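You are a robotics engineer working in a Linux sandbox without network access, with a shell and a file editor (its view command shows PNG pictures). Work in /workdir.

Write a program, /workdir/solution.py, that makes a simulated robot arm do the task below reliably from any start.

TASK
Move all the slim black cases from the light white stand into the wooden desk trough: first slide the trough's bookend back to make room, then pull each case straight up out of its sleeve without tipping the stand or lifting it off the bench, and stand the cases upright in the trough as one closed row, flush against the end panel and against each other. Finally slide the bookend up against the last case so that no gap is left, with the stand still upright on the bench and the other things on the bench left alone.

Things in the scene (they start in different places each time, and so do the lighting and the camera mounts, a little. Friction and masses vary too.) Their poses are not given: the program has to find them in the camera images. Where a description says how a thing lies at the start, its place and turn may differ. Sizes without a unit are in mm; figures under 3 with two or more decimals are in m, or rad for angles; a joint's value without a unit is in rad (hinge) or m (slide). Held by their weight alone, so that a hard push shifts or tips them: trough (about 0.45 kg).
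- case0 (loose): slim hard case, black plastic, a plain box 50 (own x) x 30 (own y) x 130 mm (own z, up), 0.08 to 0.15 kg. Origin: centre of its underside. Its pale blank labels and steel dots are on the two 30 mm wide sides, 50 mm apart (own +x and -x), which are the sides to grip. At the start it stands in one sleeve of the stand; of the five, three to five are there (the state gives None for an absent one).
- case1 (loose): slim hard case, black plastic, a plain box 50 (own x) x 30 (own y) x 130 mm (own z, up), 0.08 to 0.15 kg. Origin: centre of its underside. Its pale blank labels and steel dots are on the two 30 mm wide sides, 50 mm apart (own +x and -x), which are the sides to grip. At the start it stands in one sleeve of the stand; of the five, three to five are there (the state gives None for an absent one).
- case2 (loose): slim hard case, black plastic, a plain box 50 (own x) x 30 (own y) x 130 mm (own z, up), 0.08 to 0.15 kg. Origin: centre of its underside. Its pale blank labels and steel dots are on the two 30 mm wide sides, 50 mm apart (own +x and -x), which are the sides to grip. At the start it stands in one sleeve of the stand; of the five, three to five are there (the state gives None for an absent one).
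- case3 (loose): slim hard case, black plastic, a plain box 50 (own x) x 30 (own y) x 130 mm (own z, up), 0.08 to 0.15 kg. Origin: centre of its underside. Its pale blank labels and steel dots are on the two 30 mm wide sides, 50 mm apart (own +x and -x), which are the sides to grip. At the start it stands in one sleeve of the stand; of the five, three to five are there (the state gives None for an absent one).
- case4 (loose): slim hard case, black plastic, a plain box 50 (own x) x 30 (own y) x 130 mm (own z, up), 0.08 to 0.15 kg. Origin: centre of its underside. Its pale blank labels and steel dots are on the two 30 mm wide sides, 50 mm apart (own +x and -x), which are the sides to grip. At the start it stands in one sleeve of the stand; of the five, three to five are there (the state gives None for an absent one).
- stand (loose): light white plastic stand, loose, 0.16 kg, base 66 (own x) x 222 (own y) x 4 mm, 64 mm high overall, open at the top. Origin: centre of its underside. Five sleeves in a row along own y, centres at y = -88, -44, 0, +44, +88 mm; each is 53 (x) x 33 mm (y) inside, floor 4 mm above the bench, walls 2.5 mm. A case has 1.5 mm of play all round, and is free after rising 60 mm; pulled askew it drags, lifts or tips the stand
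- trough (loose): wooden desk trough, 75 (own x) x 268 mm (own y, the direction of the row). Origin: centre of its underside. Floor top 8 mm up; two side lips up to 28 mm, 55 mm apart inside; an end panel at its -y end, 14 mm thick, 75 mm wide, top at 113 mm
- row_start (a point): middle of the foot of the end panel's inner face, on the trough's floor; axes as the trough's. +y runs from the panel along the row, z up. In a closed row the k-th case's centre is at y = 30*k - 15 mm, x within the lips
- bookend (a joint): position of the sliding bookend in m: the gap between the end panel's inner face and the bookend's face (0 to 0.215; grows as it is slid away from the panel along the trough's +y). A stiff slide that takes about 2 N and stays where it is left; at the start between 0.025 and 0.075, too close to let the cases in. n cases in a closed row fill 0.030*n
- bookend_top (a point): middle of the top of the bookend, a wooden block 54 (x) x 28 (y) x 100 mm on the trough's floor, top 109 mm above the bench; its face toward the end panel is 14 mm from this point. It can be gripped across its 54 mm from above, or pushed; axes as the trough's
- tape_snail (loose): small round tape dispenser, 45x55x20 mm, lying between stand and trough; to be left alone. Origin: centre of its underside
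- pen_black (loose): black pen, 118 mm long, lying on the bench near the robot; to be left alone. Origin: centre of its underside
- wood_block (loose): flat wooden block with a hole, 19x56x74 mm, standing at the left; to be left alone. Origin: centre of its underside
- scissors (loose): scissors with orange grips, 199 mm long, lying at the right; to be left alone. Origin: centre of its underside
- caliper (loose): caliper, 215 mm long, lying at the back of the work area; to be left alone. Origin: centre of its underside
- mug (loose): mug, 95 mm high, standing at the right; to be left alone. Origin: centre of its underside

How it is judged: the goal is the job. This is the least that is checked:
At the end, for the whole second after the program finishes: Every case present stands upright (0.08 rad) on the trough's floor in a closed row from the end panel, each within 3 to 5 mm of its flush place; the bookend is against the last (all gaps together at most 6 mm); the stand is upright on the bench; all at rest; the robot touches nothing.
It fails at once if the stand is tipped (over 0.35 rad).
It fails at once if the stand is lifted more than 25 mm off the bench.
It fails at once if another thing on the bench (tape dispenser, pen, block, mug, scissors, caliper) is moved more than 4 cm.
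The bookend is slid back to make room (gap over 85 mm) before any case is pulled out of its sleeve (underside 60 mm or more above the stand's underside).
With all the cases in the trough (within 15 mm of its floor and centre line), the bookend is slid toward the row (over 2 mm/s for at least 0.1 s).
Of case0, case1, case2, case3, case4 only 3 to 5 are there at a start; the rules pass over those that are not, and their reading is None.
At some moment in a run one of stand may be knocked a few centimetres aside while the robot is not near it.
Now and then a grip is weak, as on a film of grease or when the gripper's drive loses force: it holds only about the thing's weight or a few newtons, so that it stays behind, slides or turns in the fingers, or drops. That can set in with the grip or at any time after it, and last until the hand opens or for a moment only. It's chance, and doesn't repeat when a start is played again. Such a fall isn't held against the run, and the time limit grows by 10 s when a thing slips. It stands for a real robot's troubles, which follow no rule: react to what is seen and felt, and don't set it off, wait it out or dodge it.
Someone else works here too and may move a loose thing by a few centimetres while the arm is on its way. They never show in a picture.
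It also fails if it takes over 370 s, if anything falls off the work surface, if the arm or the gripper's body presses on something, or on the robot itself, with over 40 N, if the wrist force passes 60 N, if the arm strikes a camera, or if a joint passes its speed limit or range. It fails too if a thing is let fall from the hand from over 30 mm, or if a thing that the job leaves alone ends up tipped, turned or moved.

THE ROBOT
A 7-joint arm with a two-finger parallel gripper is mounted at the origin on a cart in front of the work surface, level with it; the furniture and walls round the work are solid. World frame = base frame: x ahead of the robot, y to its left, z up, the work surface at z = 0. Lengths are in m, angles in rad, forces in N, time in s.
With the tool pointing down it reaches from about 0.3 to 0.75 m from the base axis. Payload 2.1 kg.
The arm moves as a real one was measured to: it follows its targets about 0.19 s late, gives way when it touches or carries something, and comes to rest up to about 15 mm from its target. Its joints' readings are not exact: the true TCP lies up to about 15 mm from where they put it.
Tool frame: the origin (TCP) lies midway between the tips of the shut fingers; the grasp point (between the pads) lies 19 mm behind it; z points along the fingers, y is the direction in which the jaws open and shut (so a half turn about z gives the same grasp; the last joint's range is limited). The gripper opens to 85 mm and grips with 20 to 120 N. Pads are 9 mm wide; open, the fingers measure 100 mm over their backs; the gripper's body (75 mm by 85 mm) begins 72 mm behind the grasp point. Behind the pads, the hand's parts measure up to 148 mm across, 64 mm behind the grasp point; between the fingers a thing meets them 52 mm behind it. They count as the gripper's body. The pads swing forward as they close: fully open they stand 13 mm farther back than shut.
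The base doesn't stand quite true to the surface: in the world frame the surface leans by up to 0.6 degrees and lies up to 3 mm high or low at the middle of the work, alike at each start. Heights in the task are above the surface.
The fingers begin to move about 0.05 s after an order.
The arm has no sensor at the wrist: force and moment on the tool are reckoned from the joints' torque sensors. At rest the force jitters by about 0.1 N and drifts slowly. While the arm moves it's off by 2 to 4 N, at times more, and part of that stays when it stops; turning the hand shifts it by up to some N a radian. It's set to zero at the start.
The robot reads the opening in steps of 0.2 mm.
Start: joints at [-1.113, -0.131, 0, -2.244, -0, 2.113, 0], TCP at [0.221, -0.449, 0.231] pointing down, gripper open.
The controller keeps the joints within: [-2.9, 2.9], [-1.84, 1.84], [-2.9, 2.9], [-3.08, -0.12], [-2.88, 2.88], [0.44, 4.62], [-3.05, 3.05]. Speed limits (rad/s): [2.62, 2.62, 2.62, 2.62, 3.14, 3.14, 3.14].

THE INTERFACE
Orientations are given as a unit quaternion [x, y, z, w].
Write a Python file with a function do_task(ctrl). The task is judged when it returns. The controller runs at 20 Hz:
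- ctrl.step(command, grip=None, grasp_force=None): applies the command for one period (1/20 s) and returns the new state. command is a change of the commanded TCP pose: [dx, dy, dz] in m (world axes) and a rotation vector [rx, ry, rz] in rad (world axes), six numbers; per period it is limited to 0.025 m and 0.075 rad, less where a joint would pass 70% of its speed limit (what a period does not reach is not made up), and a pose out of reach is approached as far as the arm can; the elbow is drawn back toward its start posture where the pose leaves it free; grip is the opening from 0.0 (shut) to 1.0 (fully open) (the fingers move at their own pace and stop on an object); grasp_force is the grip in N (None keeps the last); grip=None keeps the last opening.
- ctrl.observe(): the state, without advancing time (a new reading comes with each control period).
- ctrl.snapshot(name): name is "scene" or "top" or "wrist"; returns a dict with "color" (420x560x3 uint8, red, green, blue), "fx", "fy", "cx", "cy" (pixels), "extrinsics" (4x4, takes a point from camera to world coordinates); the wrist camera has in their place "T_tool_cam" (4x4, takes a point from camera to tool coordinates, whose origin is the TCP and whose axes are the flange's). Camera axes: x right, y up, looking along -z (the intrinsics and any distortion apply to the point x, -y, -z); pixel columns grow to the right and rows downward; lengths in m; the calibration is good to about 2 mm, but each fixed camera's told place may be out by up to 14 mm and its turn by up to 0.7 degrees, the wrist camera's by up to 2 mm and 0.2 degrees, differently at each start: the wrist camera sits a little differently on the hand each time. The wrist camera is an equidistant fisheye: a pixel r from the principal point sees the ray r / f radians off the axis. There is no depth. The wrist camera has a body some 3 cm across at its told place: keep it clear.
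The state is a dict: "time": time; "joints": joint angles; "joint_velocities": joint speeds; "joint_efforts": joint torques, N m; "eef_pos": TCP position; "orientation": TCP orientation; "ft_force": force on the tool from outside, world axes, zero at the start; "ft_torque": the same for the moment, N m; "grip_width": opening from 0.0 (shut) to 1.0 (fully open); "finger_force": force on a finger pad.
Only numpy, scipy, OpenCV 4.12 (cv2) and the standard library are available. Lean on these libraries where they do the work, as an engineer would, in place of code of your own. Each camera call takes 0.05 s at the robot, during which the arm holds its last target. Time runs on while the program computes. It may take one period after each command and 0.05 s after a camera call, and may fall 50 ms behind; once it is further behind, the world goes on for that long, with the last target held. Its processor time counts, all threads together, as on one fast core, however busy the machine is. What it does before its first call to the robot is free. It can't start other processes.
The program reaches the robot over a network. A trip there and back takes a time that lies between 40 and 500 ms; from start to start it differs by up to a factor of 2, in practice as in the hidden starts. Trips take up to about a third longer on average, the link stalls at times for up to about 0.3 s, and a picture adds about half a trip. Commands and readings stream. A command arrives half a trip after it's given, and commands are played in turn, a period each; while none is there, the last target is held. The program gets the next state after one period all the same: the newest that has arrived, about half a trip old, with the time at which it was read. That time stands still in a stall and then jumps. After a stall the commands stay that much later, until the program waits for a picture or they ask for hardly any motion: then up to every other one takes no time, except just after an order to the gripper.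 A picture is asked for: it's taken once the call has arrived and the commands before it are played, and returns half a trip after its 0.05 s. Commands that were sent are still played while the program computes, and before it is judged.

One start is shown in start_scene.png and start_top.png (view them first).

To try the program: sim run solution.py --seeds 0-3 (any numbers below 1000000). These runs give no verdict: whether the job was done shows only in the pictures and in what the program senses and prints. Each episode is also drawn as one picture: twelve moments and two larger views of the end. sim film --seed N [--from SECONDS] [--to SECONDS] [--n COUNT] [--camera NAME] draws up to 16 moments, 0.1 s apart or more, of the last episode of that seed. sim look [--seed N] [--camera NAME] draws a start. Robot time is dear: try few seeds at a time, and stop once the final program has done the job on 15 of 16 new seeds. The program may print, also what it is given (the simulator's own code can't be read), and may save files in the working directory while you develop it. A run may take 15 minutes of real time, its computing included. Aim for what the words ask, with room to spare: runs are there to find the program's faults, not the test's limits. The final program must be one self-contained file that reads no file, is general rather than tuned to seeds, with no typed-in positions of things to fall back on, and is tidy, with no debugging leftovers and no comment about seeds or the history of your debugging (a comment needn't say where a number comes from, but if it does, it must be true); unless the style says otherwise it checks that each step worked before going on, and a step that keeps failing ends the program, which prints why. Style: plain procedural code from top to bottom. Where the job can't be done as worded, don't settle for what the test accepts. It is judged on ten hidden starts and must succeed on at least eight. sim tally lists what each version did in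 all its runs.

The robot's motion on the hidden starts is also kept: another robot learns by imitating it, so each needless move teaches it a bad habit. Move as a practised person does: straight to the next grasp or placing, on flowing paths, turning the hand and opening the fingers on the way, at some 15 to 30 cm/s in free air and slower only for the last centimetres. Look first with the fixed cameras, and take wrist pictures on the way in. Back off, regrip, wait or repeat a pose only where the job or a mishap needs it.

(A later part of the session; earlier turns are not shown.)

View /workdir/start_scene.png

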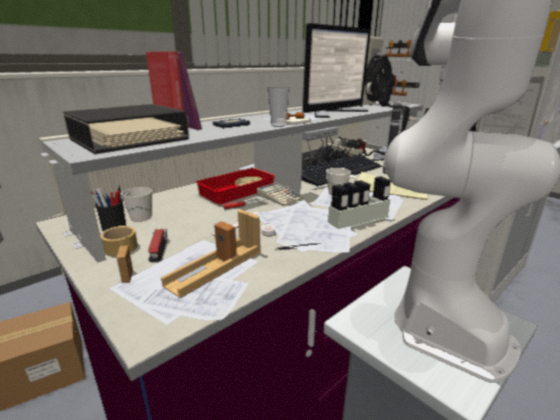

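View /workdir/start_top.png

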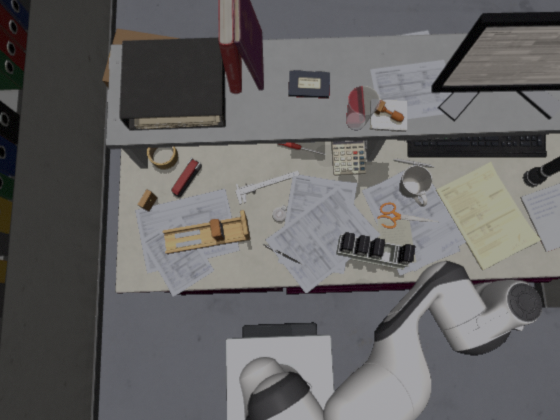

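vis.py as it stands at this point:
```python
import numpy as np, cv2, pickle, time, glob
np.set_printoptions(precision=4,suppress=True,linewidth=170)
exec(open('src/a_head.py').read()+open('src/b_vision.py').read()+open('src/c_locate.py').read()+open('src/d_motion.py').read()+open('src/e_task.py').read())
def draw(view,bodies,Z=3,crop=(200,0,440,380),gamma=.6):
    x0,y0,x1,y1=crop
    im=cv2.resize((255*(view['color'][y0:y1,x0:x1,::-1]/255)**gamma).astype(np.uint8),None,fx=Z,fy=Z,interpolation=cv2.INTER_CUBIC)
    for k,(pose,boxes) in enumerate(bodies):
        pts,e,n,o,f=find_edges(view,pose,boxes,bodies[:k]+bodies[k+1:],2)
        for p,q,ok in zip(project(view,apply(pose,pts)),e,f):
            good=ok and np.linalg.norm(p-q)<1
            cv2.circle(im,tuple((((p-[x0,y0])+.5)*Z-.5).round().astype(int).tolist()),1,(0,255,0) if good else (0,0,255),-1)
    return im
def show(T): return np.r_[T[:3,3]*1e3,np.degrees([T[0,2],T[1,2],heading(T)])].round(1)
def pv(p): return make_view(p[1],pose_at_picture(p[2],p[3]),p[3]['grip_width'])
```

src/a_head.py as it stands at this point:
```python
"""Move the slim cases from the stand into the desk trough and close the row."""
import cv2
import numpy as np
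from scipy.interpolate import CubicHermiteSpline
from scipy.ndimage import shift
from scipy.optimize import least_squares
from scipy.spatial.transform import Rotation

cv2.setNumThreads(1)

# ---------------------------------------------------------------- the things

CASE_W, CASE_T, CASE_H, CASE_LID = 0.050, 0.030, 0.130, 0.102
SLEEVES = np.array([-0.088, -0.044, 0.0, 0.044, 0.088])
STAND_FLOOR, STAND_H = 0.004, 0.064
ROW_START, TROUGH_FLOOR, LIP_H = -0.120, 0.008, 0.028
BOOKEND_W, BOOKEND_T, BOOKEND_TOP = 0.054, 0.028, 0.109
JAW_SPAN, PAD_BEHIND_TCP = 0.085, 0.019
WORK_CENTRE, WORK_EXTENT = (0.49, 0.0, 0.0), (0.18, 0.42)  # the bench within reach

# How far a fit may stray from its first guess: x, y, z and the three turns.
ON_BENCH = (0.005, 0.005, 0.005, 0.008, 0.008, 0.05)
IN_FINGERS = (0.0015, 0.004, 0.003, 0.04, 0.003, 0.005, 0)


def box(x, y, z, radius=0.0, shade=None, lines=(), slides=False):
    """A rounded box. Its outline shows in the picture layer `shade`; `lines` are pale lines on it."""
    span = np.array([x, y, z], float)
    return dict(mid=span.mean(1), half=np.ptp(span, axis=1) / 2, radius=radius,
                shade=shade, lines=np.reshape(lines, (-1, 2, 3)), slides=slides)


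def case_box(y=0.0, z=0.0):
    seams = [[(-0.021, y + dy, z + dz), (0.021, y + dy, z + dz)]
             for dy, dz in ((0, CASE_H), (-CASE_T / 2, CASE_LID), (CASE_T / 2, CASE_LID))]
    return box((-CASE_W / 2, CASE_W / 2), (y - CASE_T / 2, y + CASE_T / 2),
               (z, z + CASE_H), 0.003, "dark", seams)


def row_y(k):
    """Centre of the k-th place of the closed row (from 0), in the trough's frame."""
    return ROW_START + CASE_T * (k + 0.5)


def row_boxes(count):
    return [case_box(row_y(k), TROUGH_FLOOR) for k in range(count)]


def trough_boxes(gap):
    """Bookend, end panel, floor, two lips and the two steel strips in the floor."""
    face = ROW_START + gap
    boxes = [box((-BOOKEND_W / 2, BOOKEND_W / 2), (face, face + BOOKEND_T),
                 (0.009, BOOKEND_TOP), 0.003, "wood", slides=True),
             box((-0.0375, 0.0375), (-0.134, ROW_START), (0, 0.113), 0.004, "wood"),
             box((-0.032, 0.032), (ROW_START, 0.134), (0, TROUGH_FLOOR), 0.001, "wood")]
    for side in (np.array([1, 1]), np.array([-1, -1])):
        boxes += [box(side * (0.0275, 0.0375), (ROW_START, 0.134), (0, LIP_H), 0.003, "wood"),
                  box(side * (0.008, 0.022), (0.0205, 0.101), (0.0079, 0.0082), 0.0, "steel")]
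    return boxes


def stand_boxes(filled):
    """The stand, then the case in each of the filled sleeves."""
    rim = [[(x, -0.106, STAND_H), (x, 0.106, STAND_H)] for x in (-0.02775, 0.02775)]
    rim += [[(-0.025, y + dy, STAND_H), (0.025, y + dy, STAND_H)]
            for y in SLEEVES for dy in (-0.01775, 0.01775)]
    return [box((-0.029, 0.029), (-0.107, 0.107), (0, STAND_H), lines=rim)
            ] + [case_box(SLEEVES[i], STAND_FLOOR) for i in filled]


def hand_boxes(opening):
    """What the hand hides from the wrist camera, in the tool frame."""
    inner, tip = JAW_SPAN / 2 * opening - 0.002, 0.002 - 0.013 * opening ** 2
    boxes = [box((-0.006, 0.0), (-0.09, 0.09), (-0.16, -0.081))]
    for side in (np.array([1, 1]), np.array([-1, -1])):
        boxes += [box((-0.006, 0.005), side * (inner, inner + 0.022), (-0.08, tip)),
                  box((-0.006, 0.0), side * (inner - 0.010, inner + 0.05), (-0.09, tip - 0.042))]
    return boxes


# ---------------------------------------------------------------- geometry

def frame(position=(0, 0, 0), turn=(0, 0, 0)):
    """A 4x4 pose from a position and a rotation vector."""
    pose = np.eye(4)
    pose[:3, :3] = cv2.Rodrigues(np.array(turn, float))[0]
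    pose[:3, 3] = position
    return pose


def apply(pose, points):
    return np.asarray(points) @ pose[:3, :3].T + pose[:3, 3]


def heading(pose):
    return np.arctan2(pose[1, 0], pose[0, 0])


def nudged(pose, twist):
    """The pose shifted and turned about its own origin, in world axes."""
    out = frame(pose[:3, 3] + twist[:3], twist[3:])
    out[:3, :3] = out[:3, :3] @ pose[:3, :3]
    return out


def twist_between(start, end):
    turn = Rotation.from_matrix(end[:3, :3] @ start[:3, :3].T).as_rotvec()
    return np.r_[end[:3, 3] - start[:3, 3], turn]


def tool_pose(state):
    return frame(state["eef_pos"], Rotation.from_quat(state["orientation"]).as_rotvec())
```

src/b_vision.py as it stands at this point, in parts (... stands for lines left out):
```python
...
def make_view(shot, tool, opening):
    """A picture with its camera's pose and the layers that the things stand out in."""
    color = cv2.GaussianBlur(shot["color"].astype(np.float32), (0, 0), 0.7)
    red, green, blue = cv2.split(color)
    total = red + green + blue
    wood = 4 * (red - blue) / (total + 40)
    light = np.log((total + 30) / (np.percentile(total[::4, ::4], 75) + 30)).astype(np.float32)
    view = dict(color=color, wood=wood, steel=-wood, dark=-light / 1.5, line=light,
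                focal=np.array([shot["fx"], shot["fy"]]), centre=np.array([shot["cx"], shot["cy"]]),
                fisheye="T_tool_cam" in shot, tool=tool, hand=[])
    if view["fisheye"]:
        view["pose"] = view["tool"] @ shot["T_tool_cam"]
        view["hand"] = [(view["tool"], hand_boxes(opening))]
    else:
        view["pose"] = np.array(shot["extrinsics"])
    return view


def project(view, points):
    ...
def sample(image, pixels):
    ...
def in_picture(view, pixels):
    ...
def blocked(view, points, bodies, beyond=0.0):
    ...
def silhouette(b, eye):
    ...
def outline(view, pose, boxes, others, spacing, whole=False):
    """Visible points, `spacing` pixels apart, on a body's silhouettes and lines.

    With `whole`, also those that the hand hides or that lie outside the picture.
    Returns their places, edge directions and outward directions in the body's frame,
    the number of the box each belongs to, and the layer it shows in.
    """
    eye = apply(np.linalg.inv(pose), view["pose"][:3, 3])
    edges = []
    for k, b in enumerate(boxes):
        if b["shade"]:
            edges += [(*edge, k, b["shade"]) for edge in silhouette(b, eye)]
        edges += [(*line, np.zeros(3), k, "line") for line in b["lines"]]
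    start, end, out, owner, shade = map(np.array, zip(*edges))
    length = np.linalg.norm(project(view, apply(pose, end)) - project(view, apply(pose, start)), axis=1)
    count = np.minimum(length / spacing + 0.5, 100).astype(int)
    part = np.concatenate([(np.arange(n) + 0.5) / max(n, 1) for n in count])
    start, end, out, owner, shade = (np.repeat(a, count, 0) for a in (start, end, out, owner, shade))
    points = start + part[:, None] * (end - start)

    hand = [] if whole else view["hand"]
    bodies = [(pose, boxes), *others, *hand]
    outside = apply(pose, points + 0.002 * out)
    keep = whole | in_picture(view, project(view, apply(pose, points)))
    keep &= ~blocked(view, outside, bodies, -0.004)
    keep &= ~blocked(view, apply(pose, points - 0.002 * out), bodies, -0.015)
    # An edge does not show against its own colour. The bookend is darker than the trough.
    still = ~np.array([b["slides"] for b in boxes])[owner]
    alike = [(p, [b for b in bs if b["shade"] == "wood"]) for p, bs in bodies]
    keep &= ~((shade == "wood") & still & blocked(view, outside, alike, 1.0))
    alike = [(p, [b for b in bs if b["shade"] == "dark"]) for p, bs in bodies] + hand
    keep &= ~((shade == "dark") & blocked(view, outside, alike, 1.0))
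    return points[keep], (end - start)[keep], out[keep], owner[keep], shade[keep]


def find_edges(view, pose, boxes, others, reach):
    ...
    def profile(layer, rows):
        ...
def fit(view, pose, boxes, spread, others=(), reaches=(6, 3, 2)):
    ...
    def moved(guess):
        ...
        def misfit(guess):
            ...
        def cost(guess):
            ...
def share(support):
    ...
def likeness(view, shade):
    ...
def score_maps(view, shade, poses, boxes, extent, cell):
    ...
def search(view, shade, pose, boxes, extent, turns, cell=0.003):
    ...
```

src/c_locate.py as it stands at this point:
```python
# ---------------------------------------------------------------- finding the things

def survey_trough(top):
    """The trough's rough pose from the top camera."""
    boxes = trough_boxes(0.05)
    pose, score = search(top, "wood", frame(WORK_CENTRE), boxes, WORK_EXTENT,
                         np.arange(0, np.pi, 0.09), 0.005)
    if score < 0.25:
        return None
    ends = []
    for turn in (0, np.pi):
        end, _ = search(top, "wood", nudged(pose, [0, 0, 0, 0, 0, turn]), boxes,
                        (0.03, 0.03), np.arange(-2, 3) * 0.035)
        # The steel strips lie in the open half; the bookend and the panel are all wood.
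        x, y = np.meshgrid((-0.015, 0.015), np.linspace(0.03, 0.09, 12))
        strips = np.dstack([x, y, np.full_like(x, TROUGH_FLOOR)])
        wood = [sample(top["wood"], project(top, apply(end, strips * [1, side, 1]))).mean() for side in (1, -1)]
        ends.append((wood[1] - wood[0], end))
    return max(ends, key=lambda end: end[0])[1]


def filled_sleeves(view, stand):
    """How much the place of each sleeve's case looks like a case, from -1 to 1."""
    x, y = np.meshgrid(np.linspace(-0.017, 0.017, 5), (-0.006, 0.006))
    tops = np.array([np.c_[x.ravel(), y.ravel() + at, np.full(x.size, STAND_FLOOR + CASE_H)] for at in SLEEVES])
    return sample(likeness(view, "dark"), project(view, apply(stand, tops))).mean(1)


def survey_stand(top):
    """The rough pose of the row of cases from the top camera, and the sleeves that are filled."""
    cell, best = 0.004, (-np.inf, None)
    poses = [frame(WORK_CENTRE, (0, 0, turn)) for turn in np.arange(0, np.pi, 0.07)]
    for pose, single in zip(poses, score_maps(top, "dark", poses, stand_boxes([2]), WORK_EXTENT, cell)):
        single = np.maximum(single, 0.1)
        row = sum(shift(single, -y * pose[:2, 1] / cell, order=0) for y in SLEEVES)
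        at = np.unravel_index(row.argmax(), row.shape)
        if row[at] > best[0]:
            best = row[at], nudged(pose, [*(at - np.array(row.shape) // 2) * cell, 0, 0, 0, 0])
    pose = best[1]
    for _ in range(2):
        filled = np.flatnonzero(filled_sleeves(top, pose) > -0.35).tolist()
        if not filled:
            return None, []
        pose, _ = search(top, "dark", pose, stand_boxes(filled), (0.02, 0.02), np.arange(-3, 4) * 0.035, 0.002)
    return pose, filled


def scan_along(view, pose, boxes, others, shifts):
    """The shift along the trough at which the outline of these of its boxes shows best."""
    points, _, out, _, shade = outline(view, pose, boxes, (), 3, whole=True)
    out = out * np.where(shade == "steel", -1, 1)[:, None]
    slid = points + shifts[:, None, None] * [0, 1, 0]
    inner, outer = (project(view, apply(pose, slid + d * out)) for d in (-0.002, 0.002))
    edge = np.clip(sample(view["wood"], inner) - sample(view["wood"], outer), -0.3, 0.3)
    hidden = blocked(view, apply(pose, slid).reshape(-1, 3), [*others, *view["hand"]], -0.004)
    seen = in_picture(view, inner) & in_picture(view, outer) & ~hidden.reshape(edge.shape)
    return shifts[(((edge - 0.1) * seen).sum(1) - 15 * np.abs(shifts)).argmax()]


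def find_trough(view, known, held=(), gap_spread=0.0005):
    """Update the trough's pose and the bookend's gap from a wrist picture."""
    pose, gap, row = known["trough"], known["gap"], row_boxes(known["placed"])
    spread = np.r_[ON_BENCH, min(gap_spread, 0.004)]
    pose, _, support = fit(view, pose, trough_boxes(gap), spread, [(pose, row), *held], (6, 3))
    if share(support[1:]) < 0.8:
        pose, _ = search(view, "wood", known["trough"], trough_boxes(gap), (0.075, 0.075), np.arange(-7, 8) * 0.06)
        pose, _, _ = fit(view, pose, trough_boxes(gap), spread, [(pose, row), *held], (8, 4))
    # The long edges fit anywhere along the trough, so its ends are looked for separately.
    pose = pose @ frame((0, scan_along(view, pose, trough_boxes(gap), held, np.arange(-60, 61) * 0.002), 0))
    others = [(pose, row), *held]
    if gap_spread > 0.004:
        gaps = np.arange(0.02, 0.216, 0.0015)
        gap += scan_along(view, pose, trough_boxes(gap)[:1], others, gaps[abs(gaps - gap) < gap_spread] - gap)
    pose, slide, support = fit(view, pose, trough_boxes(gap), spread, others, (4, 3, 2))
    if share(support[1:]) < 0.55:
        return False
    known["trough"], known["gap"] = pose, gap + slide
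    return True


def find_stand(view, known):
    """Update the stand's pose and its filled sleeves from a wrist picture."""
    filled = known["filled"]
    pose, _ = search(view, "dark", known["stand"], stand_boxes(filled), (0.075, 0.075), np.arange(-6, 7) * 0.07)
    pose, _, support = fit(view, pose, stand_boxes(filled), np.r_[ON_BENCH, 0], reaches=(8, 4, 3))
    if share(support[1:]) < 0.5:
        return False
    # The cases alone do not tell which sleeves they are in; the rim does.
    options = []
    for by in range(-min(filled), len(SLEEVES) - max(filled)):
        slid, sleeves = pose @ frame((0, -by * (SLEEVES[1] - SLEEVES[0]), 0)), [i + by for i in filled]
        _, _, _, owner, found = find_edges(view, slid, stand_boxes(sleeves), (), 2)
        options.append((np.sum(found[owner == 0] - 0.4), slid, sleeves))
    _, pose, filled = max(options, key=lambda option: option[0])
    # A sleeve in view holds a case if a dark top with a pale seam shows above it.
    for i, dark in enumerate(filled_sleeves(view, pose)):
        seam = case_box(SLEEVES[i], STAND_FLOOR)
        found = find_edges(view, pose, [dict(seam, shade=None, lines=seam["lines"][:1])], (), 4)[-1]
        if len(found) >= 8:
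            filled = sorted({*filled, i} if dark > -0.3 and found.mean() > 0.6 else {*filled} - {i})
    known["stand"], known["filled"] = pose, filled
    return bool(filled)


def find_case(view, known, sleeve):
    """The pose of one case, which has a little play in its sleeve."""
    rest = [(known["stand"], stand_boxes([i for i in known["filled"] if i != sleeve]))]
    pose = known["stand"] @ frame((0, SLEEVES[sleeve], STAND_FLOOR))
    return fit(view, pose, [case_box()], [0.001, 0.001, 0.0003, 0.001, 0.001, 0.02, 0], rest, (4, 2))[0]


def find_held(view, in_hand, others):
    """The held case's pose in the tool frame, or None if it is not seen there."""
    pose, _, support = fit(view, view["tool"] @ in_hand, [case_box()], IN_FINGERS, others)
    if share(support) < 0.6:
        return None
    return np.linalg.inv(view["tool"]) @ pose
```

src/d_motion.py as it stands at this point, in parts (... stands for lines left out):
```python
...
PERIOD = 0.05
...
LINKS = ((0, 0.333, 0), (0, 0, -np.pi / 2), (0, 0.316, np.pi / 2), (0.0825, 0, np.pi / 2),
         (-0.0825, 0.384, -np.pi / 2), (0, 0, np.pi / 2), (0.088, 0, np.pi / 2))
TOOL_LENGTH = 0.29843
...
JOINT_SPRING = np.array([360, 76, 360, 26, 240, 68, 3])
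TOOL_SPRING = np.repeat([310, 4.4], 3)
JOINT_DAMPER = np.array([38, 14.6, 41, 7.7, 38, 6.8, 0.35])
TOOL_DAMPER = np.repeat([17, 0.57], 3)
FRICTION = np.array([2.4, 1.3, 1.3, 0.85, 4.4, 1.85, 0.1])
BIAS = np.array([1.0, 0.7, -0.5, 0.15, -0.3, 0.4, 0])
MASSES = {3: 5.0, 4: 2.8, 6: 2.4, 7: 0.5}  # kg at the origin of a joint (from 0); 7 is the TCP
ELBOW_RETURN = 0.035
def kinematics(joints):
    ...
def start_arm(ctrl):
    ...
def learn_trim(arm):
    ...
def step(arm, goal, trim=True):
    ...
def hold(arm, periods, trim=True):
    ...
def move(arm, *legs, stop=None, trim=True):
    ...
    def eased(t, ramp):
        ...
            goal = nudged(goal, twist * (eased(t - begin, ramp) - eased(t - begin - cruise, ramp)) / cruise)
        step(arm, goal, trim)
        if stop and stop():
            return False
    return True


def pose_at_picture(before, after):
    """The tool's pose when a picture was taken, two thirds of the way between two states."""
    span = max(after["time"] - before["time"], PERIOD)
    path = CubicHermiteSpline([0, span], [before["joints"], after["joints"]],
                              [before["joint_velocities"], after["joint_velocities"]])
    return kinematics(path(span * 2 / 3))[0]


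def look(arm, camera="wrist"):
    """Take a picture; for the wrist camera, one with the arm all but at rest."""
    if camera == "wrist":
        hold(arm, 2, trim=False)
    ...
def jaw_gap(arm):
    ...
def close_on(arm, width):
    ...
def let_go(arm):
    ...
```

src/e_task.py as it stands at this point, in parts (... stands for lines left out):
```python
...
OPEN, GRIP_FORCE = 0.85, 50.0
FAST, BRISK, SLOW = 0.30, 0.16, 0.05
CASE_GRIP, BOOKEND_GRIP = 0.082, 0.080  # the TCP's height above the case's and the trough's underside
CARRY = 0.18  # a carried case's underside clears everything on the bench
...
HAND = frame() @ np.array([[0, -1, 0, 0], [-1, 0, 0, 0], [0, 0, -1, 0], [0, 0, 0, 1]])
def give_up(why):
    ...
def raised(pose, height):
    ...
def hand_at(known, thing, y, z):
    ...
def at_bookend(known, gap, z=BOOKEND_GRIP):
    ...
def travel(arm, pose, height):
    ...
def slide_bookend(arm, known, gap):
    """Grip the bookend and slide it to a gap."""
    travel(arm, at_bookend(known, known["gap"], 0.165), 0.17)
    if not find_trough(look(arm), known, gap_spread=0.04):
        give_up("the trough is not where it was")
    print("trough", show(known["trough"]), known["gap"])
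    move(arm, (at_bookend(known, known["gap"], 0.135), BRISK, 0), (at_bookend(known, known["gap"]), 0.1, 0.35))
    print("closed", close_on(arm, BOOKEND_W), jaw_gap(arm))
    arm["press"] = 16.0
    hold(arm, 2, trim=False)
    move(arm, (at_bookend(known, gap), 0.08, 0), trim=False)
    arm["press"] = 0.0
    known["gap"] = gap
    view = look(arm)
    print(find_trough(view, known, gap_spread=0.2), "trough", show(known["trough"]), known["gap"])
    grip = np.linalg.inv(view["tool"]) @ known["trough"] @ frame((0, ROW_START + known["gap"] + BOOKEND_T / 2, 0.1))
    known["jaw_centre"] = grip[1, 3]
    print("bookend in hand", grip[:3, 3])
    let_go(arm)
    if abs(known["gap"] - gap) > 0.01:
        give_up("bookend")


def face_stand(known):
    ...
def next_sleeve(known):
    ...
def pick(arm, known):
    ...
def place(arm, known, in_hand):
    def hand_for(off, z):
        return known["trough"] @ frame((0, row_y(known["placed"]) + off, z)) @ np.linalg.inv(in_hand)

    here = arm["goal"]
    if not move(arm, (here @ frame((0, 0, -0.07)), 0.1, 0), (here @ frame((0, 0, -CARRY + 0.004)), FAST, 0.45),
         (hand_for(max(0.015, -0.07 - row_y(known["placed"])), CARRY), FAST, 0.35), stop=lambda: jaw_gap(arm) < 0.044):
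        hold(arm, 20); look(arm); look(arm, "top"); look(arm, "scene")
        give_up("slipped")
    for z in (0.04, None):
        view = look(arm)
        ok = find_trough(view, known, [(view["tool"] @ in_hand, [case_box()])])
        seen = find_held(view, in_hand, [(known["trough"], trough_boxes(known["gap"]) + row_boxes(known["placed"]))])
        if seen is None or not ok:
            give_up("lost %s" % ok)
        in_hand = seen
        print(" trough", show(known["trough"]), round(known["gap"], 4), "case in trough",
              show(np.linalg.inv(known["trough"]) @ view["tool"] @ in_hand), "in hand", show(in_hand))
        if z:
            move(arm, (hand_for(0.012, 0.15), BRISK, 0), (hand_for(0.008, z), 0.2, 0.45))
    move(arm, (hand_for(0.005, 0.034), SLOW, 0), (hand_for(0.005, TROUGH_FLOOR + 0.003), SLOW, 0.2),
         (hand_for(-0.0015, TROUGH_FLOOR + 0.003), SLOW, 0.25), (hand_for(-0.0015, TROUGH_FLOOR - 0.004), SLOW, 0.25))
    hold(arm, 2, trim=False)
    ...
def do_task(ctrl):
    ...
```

```bash
cd /workdir; cat > t6.py <<'E'
from vis import *
data=pickle.load(open('data/back.pkl','rb'));log,pics=pickle.load(open('data/run_1.pkl','rb'));ims=[]
for d in data:
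    if d['s']==1 and d['i'] in (8,9,13,14,17,18,19,20):
        v=pv(pics[d['i']]);ims.append(draw(v,[(d['T'],trough_boxes(.16 if d['i']<20 else .12))],Z=2,crop=(220,0,420,360)))
        p=pics[d['i']];print(d['i'],p[2]['time'],p[3]['time'],p[2]['eef_pos']*1e3,p[3]['eef_pos']*1e3,v['tool'][:3,3]*1e3,p[3]['joints'],p[3]['ft_force'])
cv2.imwrite('/tmp/b.png',np.vstack([np.hstack(ims[:4]),np.hstack(ims[4:])]))
E
python3 t6.py
```

View /tmp/b.png

```text
8 28.35 28.8 [499.1975 138.6368 267.118 ] [501.7025 150.6193 267.1357] [501.479  152.7521 267.1353] [ 0.0024 -0.1054  0.285  -2.1179  0.0218  2.0288  1.4583] [ 0.4983  0.3353 -1.8497]
9 29.9667 30.375 [510.5258 139.9987 137.3305] [509.5696 139.8926 124.2554] [510.4442 140.1903 124.9392] [ 0.0817  0.0886  0.187  -2.2883 -0.0248  2.3922  1.4661] [ 0.738   2.7879 -0.7074]
13 40.9583 41.3333 [501.6875 164.0144 136.8515] [500.5703 163.5733 124.2104] [500.9225 163.6382 124.1544] [ 0.1866  0.0814  0.136  -2.2979 -0.0411  2.398   1.5284] [0.767 1.112 0.457]
14 43.0417 43.4333 [503.2335 155.5516  93.7113] [504.0014 152.5514  91.4942] [503.7889 153.4381  92.1207] [ 0.2217  0.1443  0.0746 -2.3137 -0.0296  2.4744  1.4928] [-0.3315  1.4821 -0.7521]
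17 52.3 52.6167 [491.8808 188.2099 133.1768] [490.736  187.8849 123.8479] [491.1039 187.95   123.8853] [ 0.1996  0.0791  0.1697 -2.3027 -0.0322  2.4009  1.5642] [ 0.4348  1.8197 -0.1043]
18 54.3583 54.7667 [492.2761 184.323   94.2495] [493.5858 180.7487  93.1986] [493.2237 181.7011  93.5225] [ 0.2572  0.1367  0.0951 -2.3203 -0.0291  2.477   1.5449] [ 1.3203  0.8601 -1.5767]
19 55.9583 56.3833 [478.4314 221.4034 174.7449] [466.9217 244.3875 172.7631] [466.6759 245.42   173.4171] [ 0.3685  0.0029  0.1163 -2.2542 -0.0084  2.2781  1.6661] [-0.2185  1.8503  0.2219]
20 58.9667 59.3667 [483.1081 210.8986  84.6012] [484.7423 207.522   85.0527] [484.8563 206.9395  84.9484] [ 0.3812  0.1581  0.0263 -2.3151 -0.0223  2.4911  1.5974] [-1.5065  3.8165 -0.4529]
```

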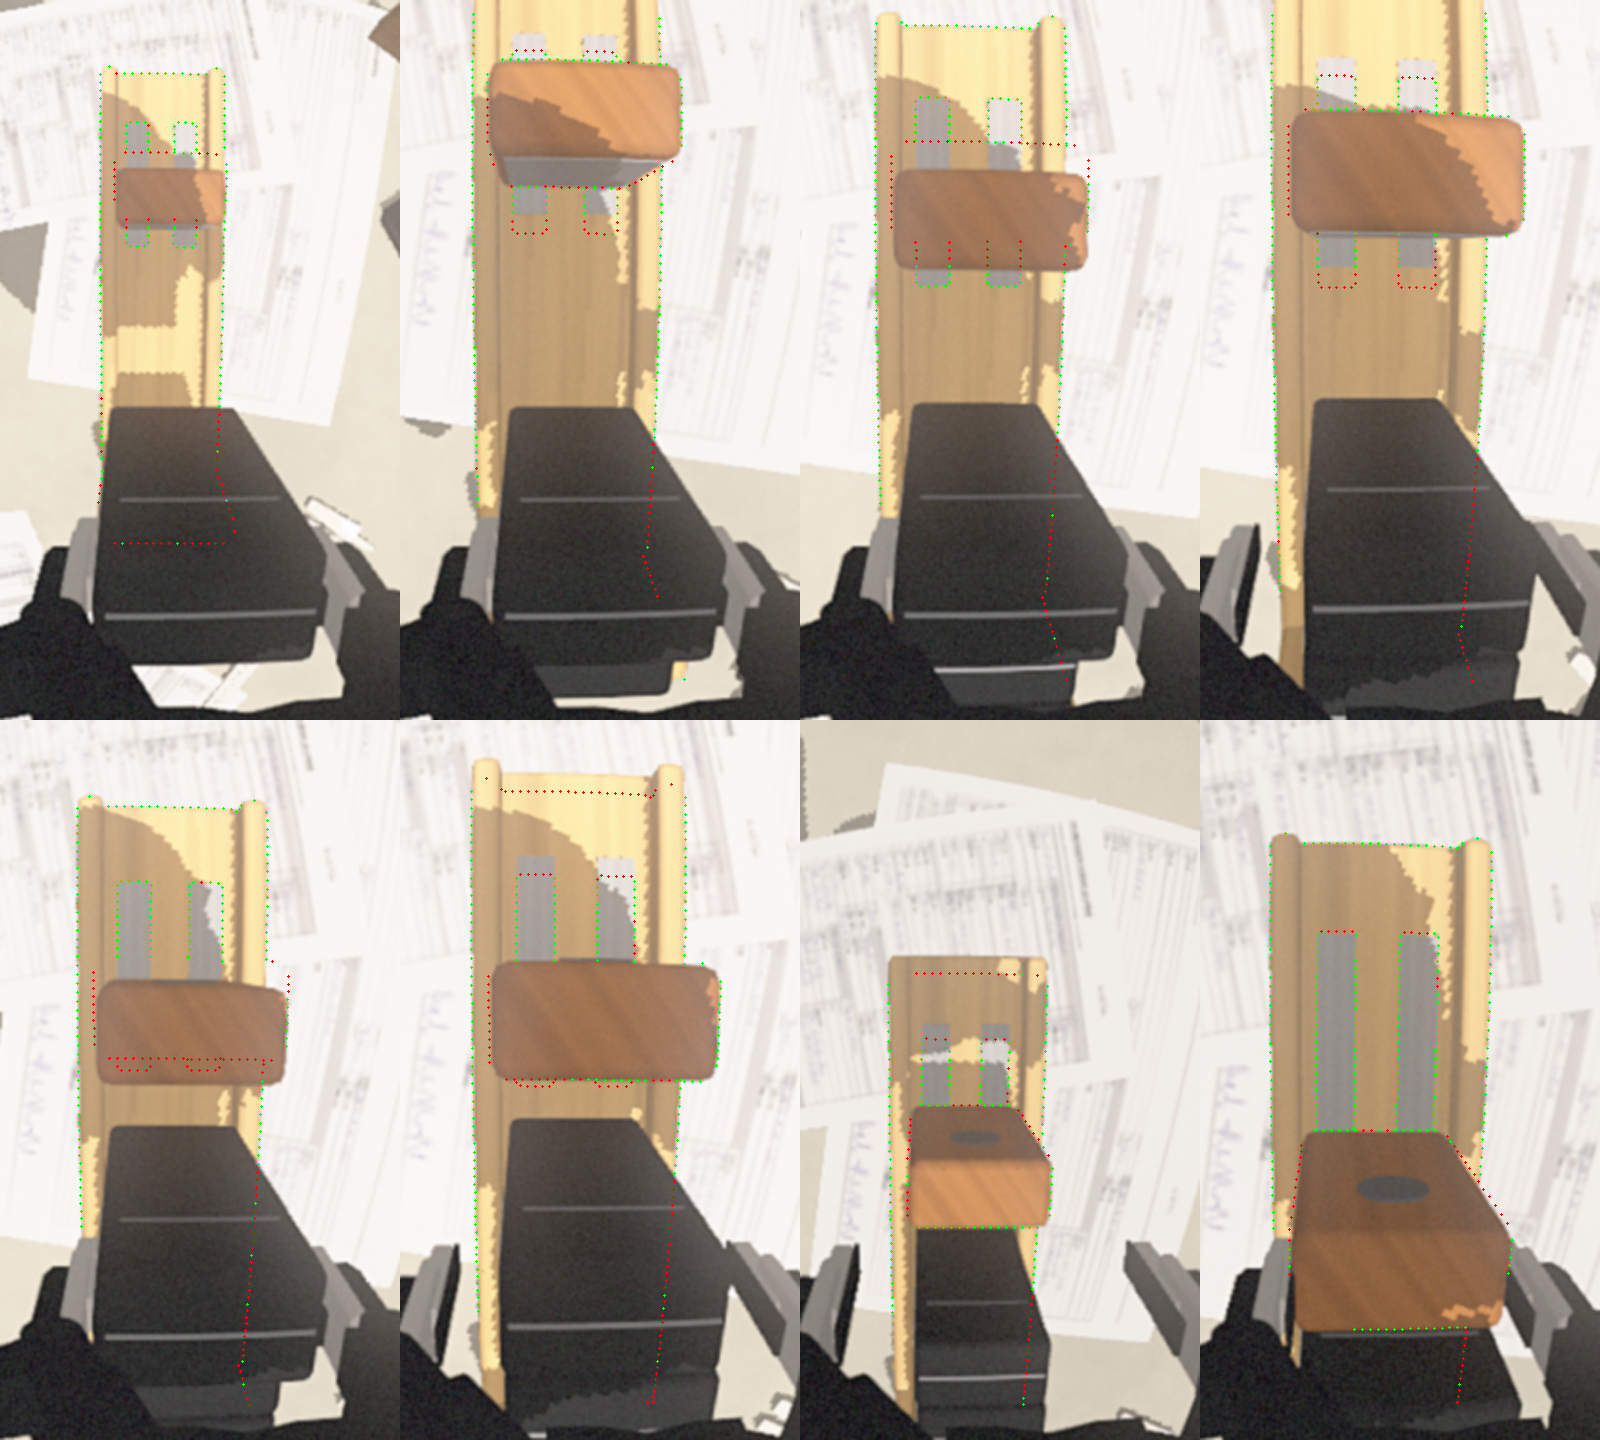

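```bash
cd /workdir; cat > t7.py <<'E'
from vis import *
rows=[[],[],[]]
for s,i in ((1,2),(1,14),(1,19),(0,2),(0,10),(0,4),(2,2),(2,5)):
    log,pics=pickle.load(open('data/run_%d.pkl'%s,'rb'));c=pv(pics[i])['color'][:360,220:430];r,g,b=cv2.split(c);t=r+g+b+40
    rows[0].append((255*(c[:,:,::-1]/255)**.7).astype(np.uint8))
    for k,l in ((1,4*(r-b)/t/2),(2,4*(r-g)/t)): rows[k].append(cv2.cvtColor(np.clip(l*230+20,0,255).astype(np.uint8),8))
cv2.imwrite('/tmp/b.png',np.vstack([np.hstack(r) for r in rows]))
E
python3 t7.py
```

View /tmp/b.png

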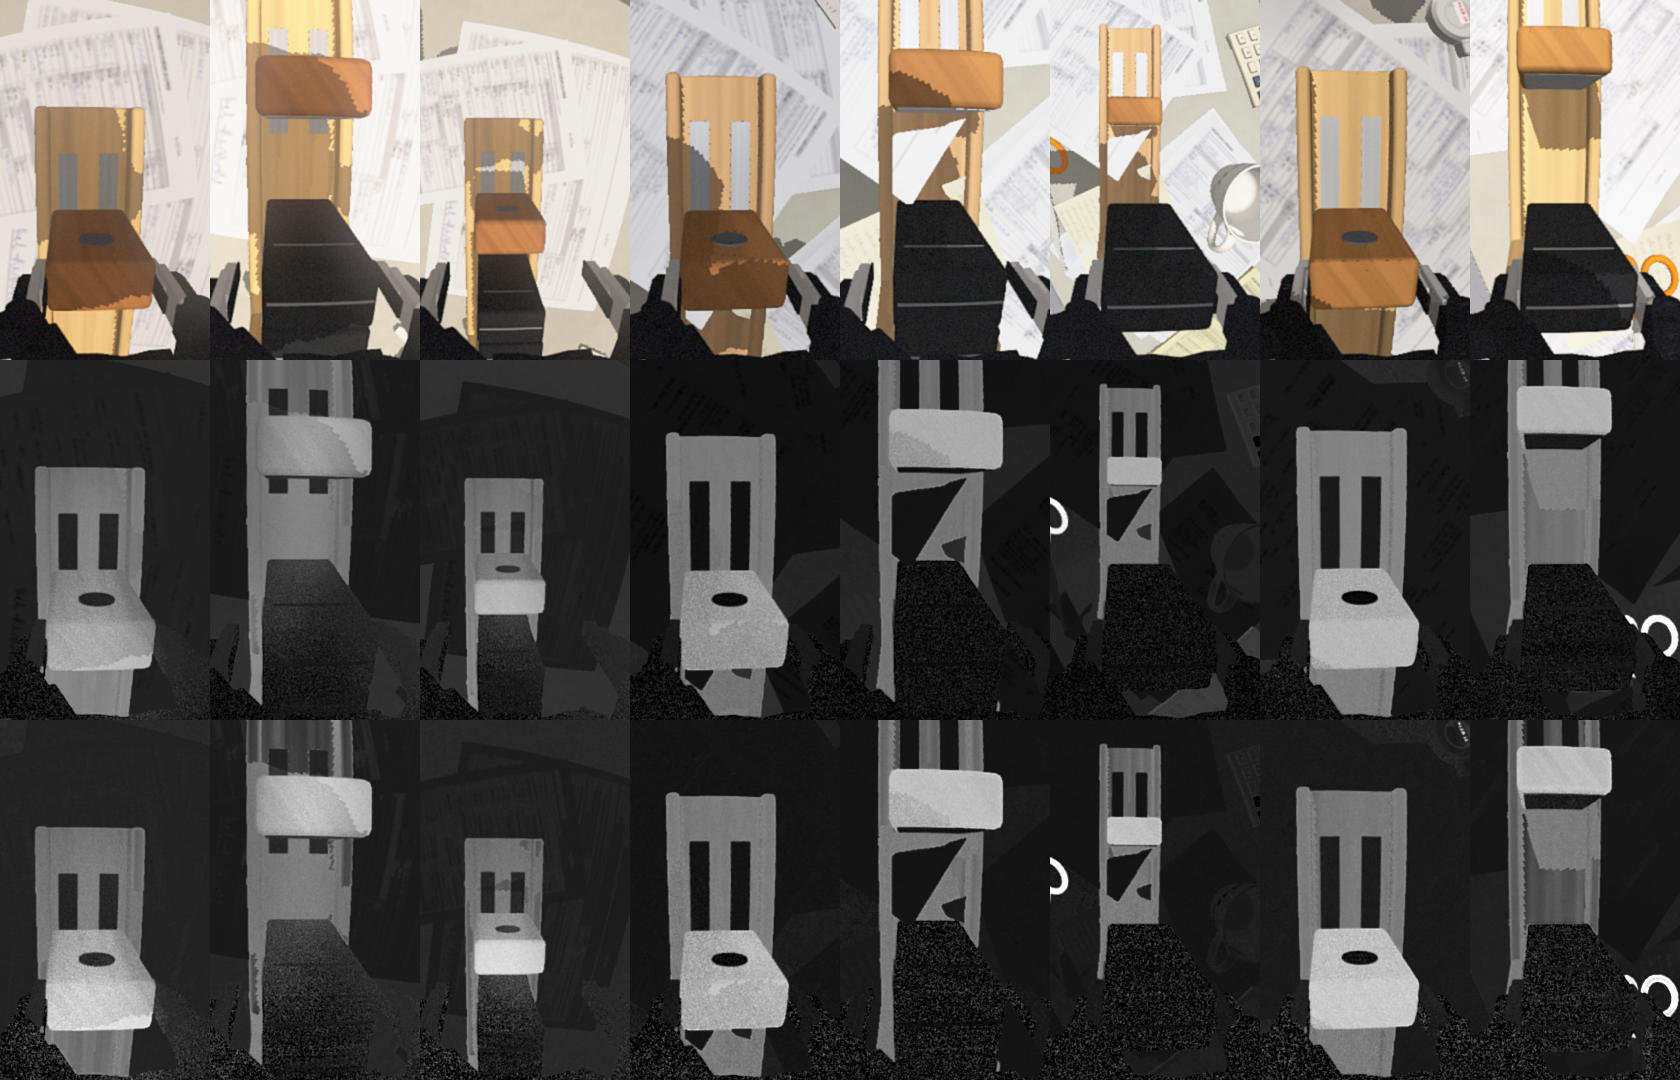

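```bash
cd /workdir; python3 - <<'E'
s=open('src/a_head.py').read()
s=s.replace('(0.009, BOOKEND_TOP), 0.003, "wood", slides=True)','(0.009, BOOKEND_TOP), 0.004, "red", slides=True)')
open('src/a_head.py','w').write(s)
s=open('src/b_vision.py').read()
s=s.replace("wood=wood, steel=-wood, dark=-light / 1.5, line=light,","wood=wood, steel=-wood, red=6 * (red - green) / (total + 40),\n                dark=-light / 1.5, line=light,")
s=s.replace('''        if b["shade"]:
''','''        if b["slides"] and eye[1] < b["mid"][1] - b["half"][1]:
            # The bookend's face is grey, so from that side only its top shows as red.
            sink = np.array([0, 0, b["half"][2] - b["radius"]])
            b = dict(b, mid=b["mid"] + sink, half=b["half"] - sink)
        if b["shade"]:
''')
s=s.replace(''' The bookend is darker than the trough.
    still = ~np.array([b["slides"] for b in boxes])[owner]
    alike = [(p, [b for b in bs if b["shade"] == "wood"]) for p, bs in bodies]
    keep &= ~((shade == "wood") & still & blocked''','''
    alike = [(p, [b for b in bs if b["shade"] in ("wood", "red")]) for p, bs in bodies]
    keep &= ~((shade == "wood") & blocked''')
open('src/b_vision.py','w').write(s)
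s=open('src/c_locate.py').read()
a=s.index('def scan_along');b=s.index('def find_stand')
s=s[:a]+'''def scan_along(view, pose, boxes, others, shifts):
    """The shift along the trough at which the outline of these of its boxes shows best."""
    points, along, out, _, shade = outline(view, pose, boxes, (), 3, whole=True)
    ends = np.abs(along[:, 1]) < 1e-9
    points, out, shade = points[ends], out[ends], shade[ends]
    slid = points + shifts[:, None, None] * [0, 1, 0]
    inner, outer = (project(view, apply(pose, slid + d * out)) for d in (-0.002, 0.002))
    edge = sum((sample(view[layer], inner) - sample(view[layer], outer)) * (shade == layer) for layer in set(shade))
    hidden = blocked(view, apply(pose, slid).reshape(-1, 3), [*others, *view["hand"]], -0.004)
    seen = in_picture(view, inner) & in_picture(view, outer) & ~hidden.reshape(edge.shape)
    return shifts[(((np.clip(edge, 0, 0.3) - 0.1) * seen).sum(1) - 15 * np.abs(shifts)).argmax()]


def find_trough(view, known, held=(), gap_doubt=0.0):
    """Update the trough's pose and, if it is in doubt, the bookend's gap from a wrist picture."""
    pose, gap, row = known["trough"], known["gap"], row_boxes(known["placed"])
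    spread = np.r_[ON_BENCH, 0.004 if gap_doubt else 0.0003]
    pose, _, support = fit(view, pose, trough_boxes(gap), spread, [(pose, row), *held], (6, 3))
    if share(support[1:]) < 0.75:
        pose, _ = search(view, "wood", known["trough"], trough_boxes(gap), (0.075, 0.075), np.arange(-7, 8) * 0.06)
        pose, _, _ = fit(view, pose, trough_boxes(gap), spread, [(pose, row), *held], (8, 4))
    # The long edges fit anywhere along the trough, so its ends are looked for separately.
    boxes = trough_boxes(gap)[1 if gap_doubt else 0:]
    along = scan_along(view, pose, boxes, held, np.arange(-60, 61) * 0.002)
    pose = pose @ frame((0, along, 0))
    others = [(pose, row), *held]
    if gap_doubt:
        gaps = np.arange(0.02, 0.216, 0.001)
        gap += scan_along(view, pose, trough_boxes(gap)[:1], others, gaps[abs(gaps - gap) < gap_doubt] - gap)
    pose, slide, support = fit(view, pose, trough_boxes(gap), spread, others, (4, 3, 2))
    known["support"] = support
    if share(support[1:]) < 0.55 or share(support[0]) < 0.35:
        return False
    known["trough"], known["gap"] = pose, gap + slide
    return True


'''+s[b:]
s=s.replace('''from -1 to 1."""
    x, y = np.meshgrid(np.linspace(-0.017, 0.017, 5), (-0.006, 0.006))''','''from -1 to 1, on either side of its seam."""
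    x, y = np.meshgrid(np.linspace(-0.017, 0.017, 5), (-0.007, 0.007))''').replace("apply(stand, tops))).mean(1)","apply(stand, tops))).reshape(-1, 2, 5).mean(2)").replace("filled_sleeves(top, pose) >","filled_sleeves(top, pose).mean(1) >").replace("if dark > -0.3 and","if dark.min() > -0.3 and")
open('src/c_locate.py','w').write(s)
s=open('src/d_motion.py').read()
a=s.index('def pose_at_picture');b=s.index('def look(')
s=s[:a]+'''def pose_at_picture(before, after):
    """The tool's pose when a picture was taken, two thirds of the way between two states."""
    since = min((after["time"] - before["time"]) / 3, 0.15)
    return kinematics(after["joints"] - since * np.array(after["joint_velocities"]))[0]


'''+s[b:]
s=s.replace("hold(arm, 2, trim=False)\n    before","hold(arm, 3, trim=False)\n    before")
open('src/d_motion.py','w').write(s)
E
sed -i '/CubicHermite/d' src/a_head.py; sed -i 's/gap_spread/gap_doubt/' src/e_task.py
cat > t8.py <<'E'
from vis import *
ims=[]
for s,n,ids in ((0,3,{1:.05,2:.13,4:0,5:0,6:0,8:0,9:0,10:0,12:0,13:0,14:0,15:0,16:.09}),(1,4,{1:.05,2:.16,4:0,5:0,6:0,8:0,9:0,10:0,12:0,13:0,14:0,16:0,17:0,18:0,19:0,20:.12})):
    log,pics=pickle.load(open('data/run_%d.pkl'%s,'rb'))
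    k=dict(trough=frame([.489,-.285,.006],[0,0,-.36]) if s==0 else frame([.486,.2,.004],[0,0,.39]),placed=0)
    for i,g in ids.items():
        if g:k['gap']=g
        v=pv(pics[i]);k['placed']=min(n,max(0,(i-2)//4));w=pics[i][3]['grip_width']
        held=[(v['tool']@frame([0,0,.081])@HAND,[case_box()])] if w<.59 else []
        ok=find_trough(v,k,held,.04 if g or i%4==0 or i%4==3 else 0);print(s,i,ok,show(k['trough']),round(k['gap']*1e3,1),k['support'].astype(int).tolist())
        if (s,i) in ((0,2),(0,5),(0,15),(1,6),(1,9),(1,18),(1,19),(1,20)): ims.append(draw(v,[(k['trough'],trough_boxes(k['gap']))],Z=2,crop=(220,0,420,360)))
cv2.imwrite('/tmp/b.png',np.vstack([np.hstack(ims[:4]),np.hstack(ims[4:])]))
E
OMP_NUM_THREADS=1 python3 t8.py
```

View /tmp/b.png

```text
0 1 True [ 488.7 -285.3    7.2   -0.5    0.7  -20.7] 61.9 [[56, 57], [8, 10], [15, 15], [48, 49], [49, 50], [55, 55], [50, 50]]
0 2 True [ 493.5 -285.     7.8   -0.6    1.2  -20. ] 127.1 [[61, 62], [0, 0], [20, 20], [45, 45], [49, 50], [39, 39], [50, 51]]
0 4 True [ 489.7 -288.3    8.8   -0.5    1.2  -20.1] 128.2 [[22, 22], [7, 7], [12, 12], [40, 40], [27, 27], [50, 50], [27, 27]]
0 5 True [ 488.2 -285.9    6.5   -0.4    1.1  -20.2] 128.2 [[56, 56], [5, 5], [0, 0], [39, 39], [10, 10], [56, 56], [10, 10]]
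0 6 True [ 487.6 -286.4    5.9   -0.4    1.   -20.1] 128.1 [[42, 42], [8, 10], [0, 0], [38, 38], [0, 0], [56, 56], [0, 0]]
0 8 True [ 490.3 -288.6    7.6   -0.4    1.1  -20.4] 128.2 [[24, 29], [0, 0], [12, 12], [39, 39], [25, 25], [45, 45], [27, 27]]
0 9 True [ 489.3 -286.5    6.7   -0.4    1.1  -20.1] 128.1 [[38, 39], [1, 1], [0, 0], [41, 41], [32, 32], [61, 61], [34, 34]]
0 10 True [ 488.4 -286.8    6.3   -0.4    1.1  -20.2] 128.1 [[70, 70], [7, 7], [0, 0], [39, 39], [23, 23], [66, 66], [22, 22]]
0 12 True [ 490.9 -289.5    8.7   -0.5    1.   -20.1] 128.3 [[13, 17], [0, 0], [11, 12], [31, 32], [29, 29], [40, 40], [29, 29]]
0 13 True [ 489.8 -287.     6.8   -0.5    0.9  -20.2] 128.3 [[35, 39], [0, 0], [17, 17], [42, 43], [42, 42], [61, 61], [42, 42]]
0 14 True [ 489.8 -287.2    6.9   -0.5    0.9  -20.2] 128.3 [[45, 46], [0, 0], [0, 0], [40, 40], [46, 47], [72, 72], [47, 47]]
0 15 True [ 492.7 -287.8    7.8   -0.5    1.3  -20.3] 127.3 [[52, 52], [0, 0], [15, 15], [37, 37], [35, 38], [51, 51], [37, 38]]
0 16 True [ 491.5 -286.8    7.5   -0.4    1.3  -20.1] 90.5 [[64, 66], [0, 0], [20, 20], [50, 50], [63, 64], [58, 58], [63, 64]]
1 1 True [485.6 201.8   3.5  -0.8   0.3  21.9] 31.5 [[41, 43], [24, 24], [15, 15], [57, 57], [45, 48], [61, 65], [47, 48]]
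1 2 True [486.7 206.8   5.3  -1.    0.1  22.3] 151.0 [[61, 64], [0, 0], [20, 20], [38, 38], [28, 33], [32, 32], [28, 33]]
1 4 True [486.5 201.6   4.5  -1.    0.2  22.3] 152.3 [[32, 34], [7, 7], [12, 12], [41, 41], [21, 21], [49, 50], [22, 22]]
1 5 True [483.1 204.2   4.   -0.9  -0.3  22.5] 152.1 [[26, 28], [5, 5], [0, 0], [42, 43], [12, 12], [51, 55], [12, 12]]
1 6 False [483.1 204.2   4.   -0.9  -0.3  22.5] 152.1 [[0, 0], [8, 46], [0, 0], [20, 22], [0, 0], [31, 31], [0, 0]]
1 8 True [487.4 202.1   4.4  -0.8  -0.2  22.3] 153.0 [[34, 34], [2, 5], [12, 12], [37, 37], [22, 24], [48, 50], [22, 24]]
1 9 True [483.9 204.    3.9  -0.8  -0.3  22.5] 153.0 [[59, 59], [0, 0], [0, 0], [39, 39], [24, 24], [60, 60], [24, 24]]
1 10 True [486.3 196.4   4.2  -0.9  -0.7  22.6] 152.9 [[42, 43], [7, 7], [0, 0], [38, 38], [13, 13], [63, 65], [13, 13]]
1 12 True [490.5 196.2   5.2  -0.8  -0.6  22.4] 153.6 [[33, 34], [0, 0], [11, 12], [32, 32], [22, 24], [46, 50], [24, 24]]
1 13 True [487.7 198.1   4.   -0.7  -0.6  22.7] 153.5 [[57, 60], [0, 0], [17, 17], [41, 41], [28, 30], [60, 60], [34, 34]]
1 14 True [487.2 197.2   3.7  -0.7  -0.5  22.8] 153.4 [[64, 72], [0, 0], [0, 0], [39, 40], [30, 34], [71, 72], [32, 34]]
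1 16 True [491.2 196.2   4.9  -0.9  -0.5  22.8] 153.8 [[22, 22], [0, 0], [11, 12], [26, 26], [17, 19], [40, 42], [19, 19]]
1 17 True [488.6 198.    4.   -0.6  -0.7  22.8] 153.8 [[38, 39], [0, 0], [17, 17], [32, 32], [26, 28], [51, 51], [28, 28]]
1 18 True [488.2 197.2   4.   -0.6  -0.7  22.9] 153.7 [[46, 46], [0, 0], [20, 20], [36, 36], [30, 31], [68, 68], [31, 31]]
1 19 True [490.3 199.2   4.8  -1.    0.   22.8] 151.4 [[45, 52], [0, 0], [15, 15], [28, 28], [20, 23], [42, 42], [23, 24]]
1 20 True [490.2 197.6   5.2  -1.2   0.3  22.7] 119.8 [[63, 65], [0, 0], [20, 20], [39, 39], [52, 55], [44, 44], [52, 55]]
```

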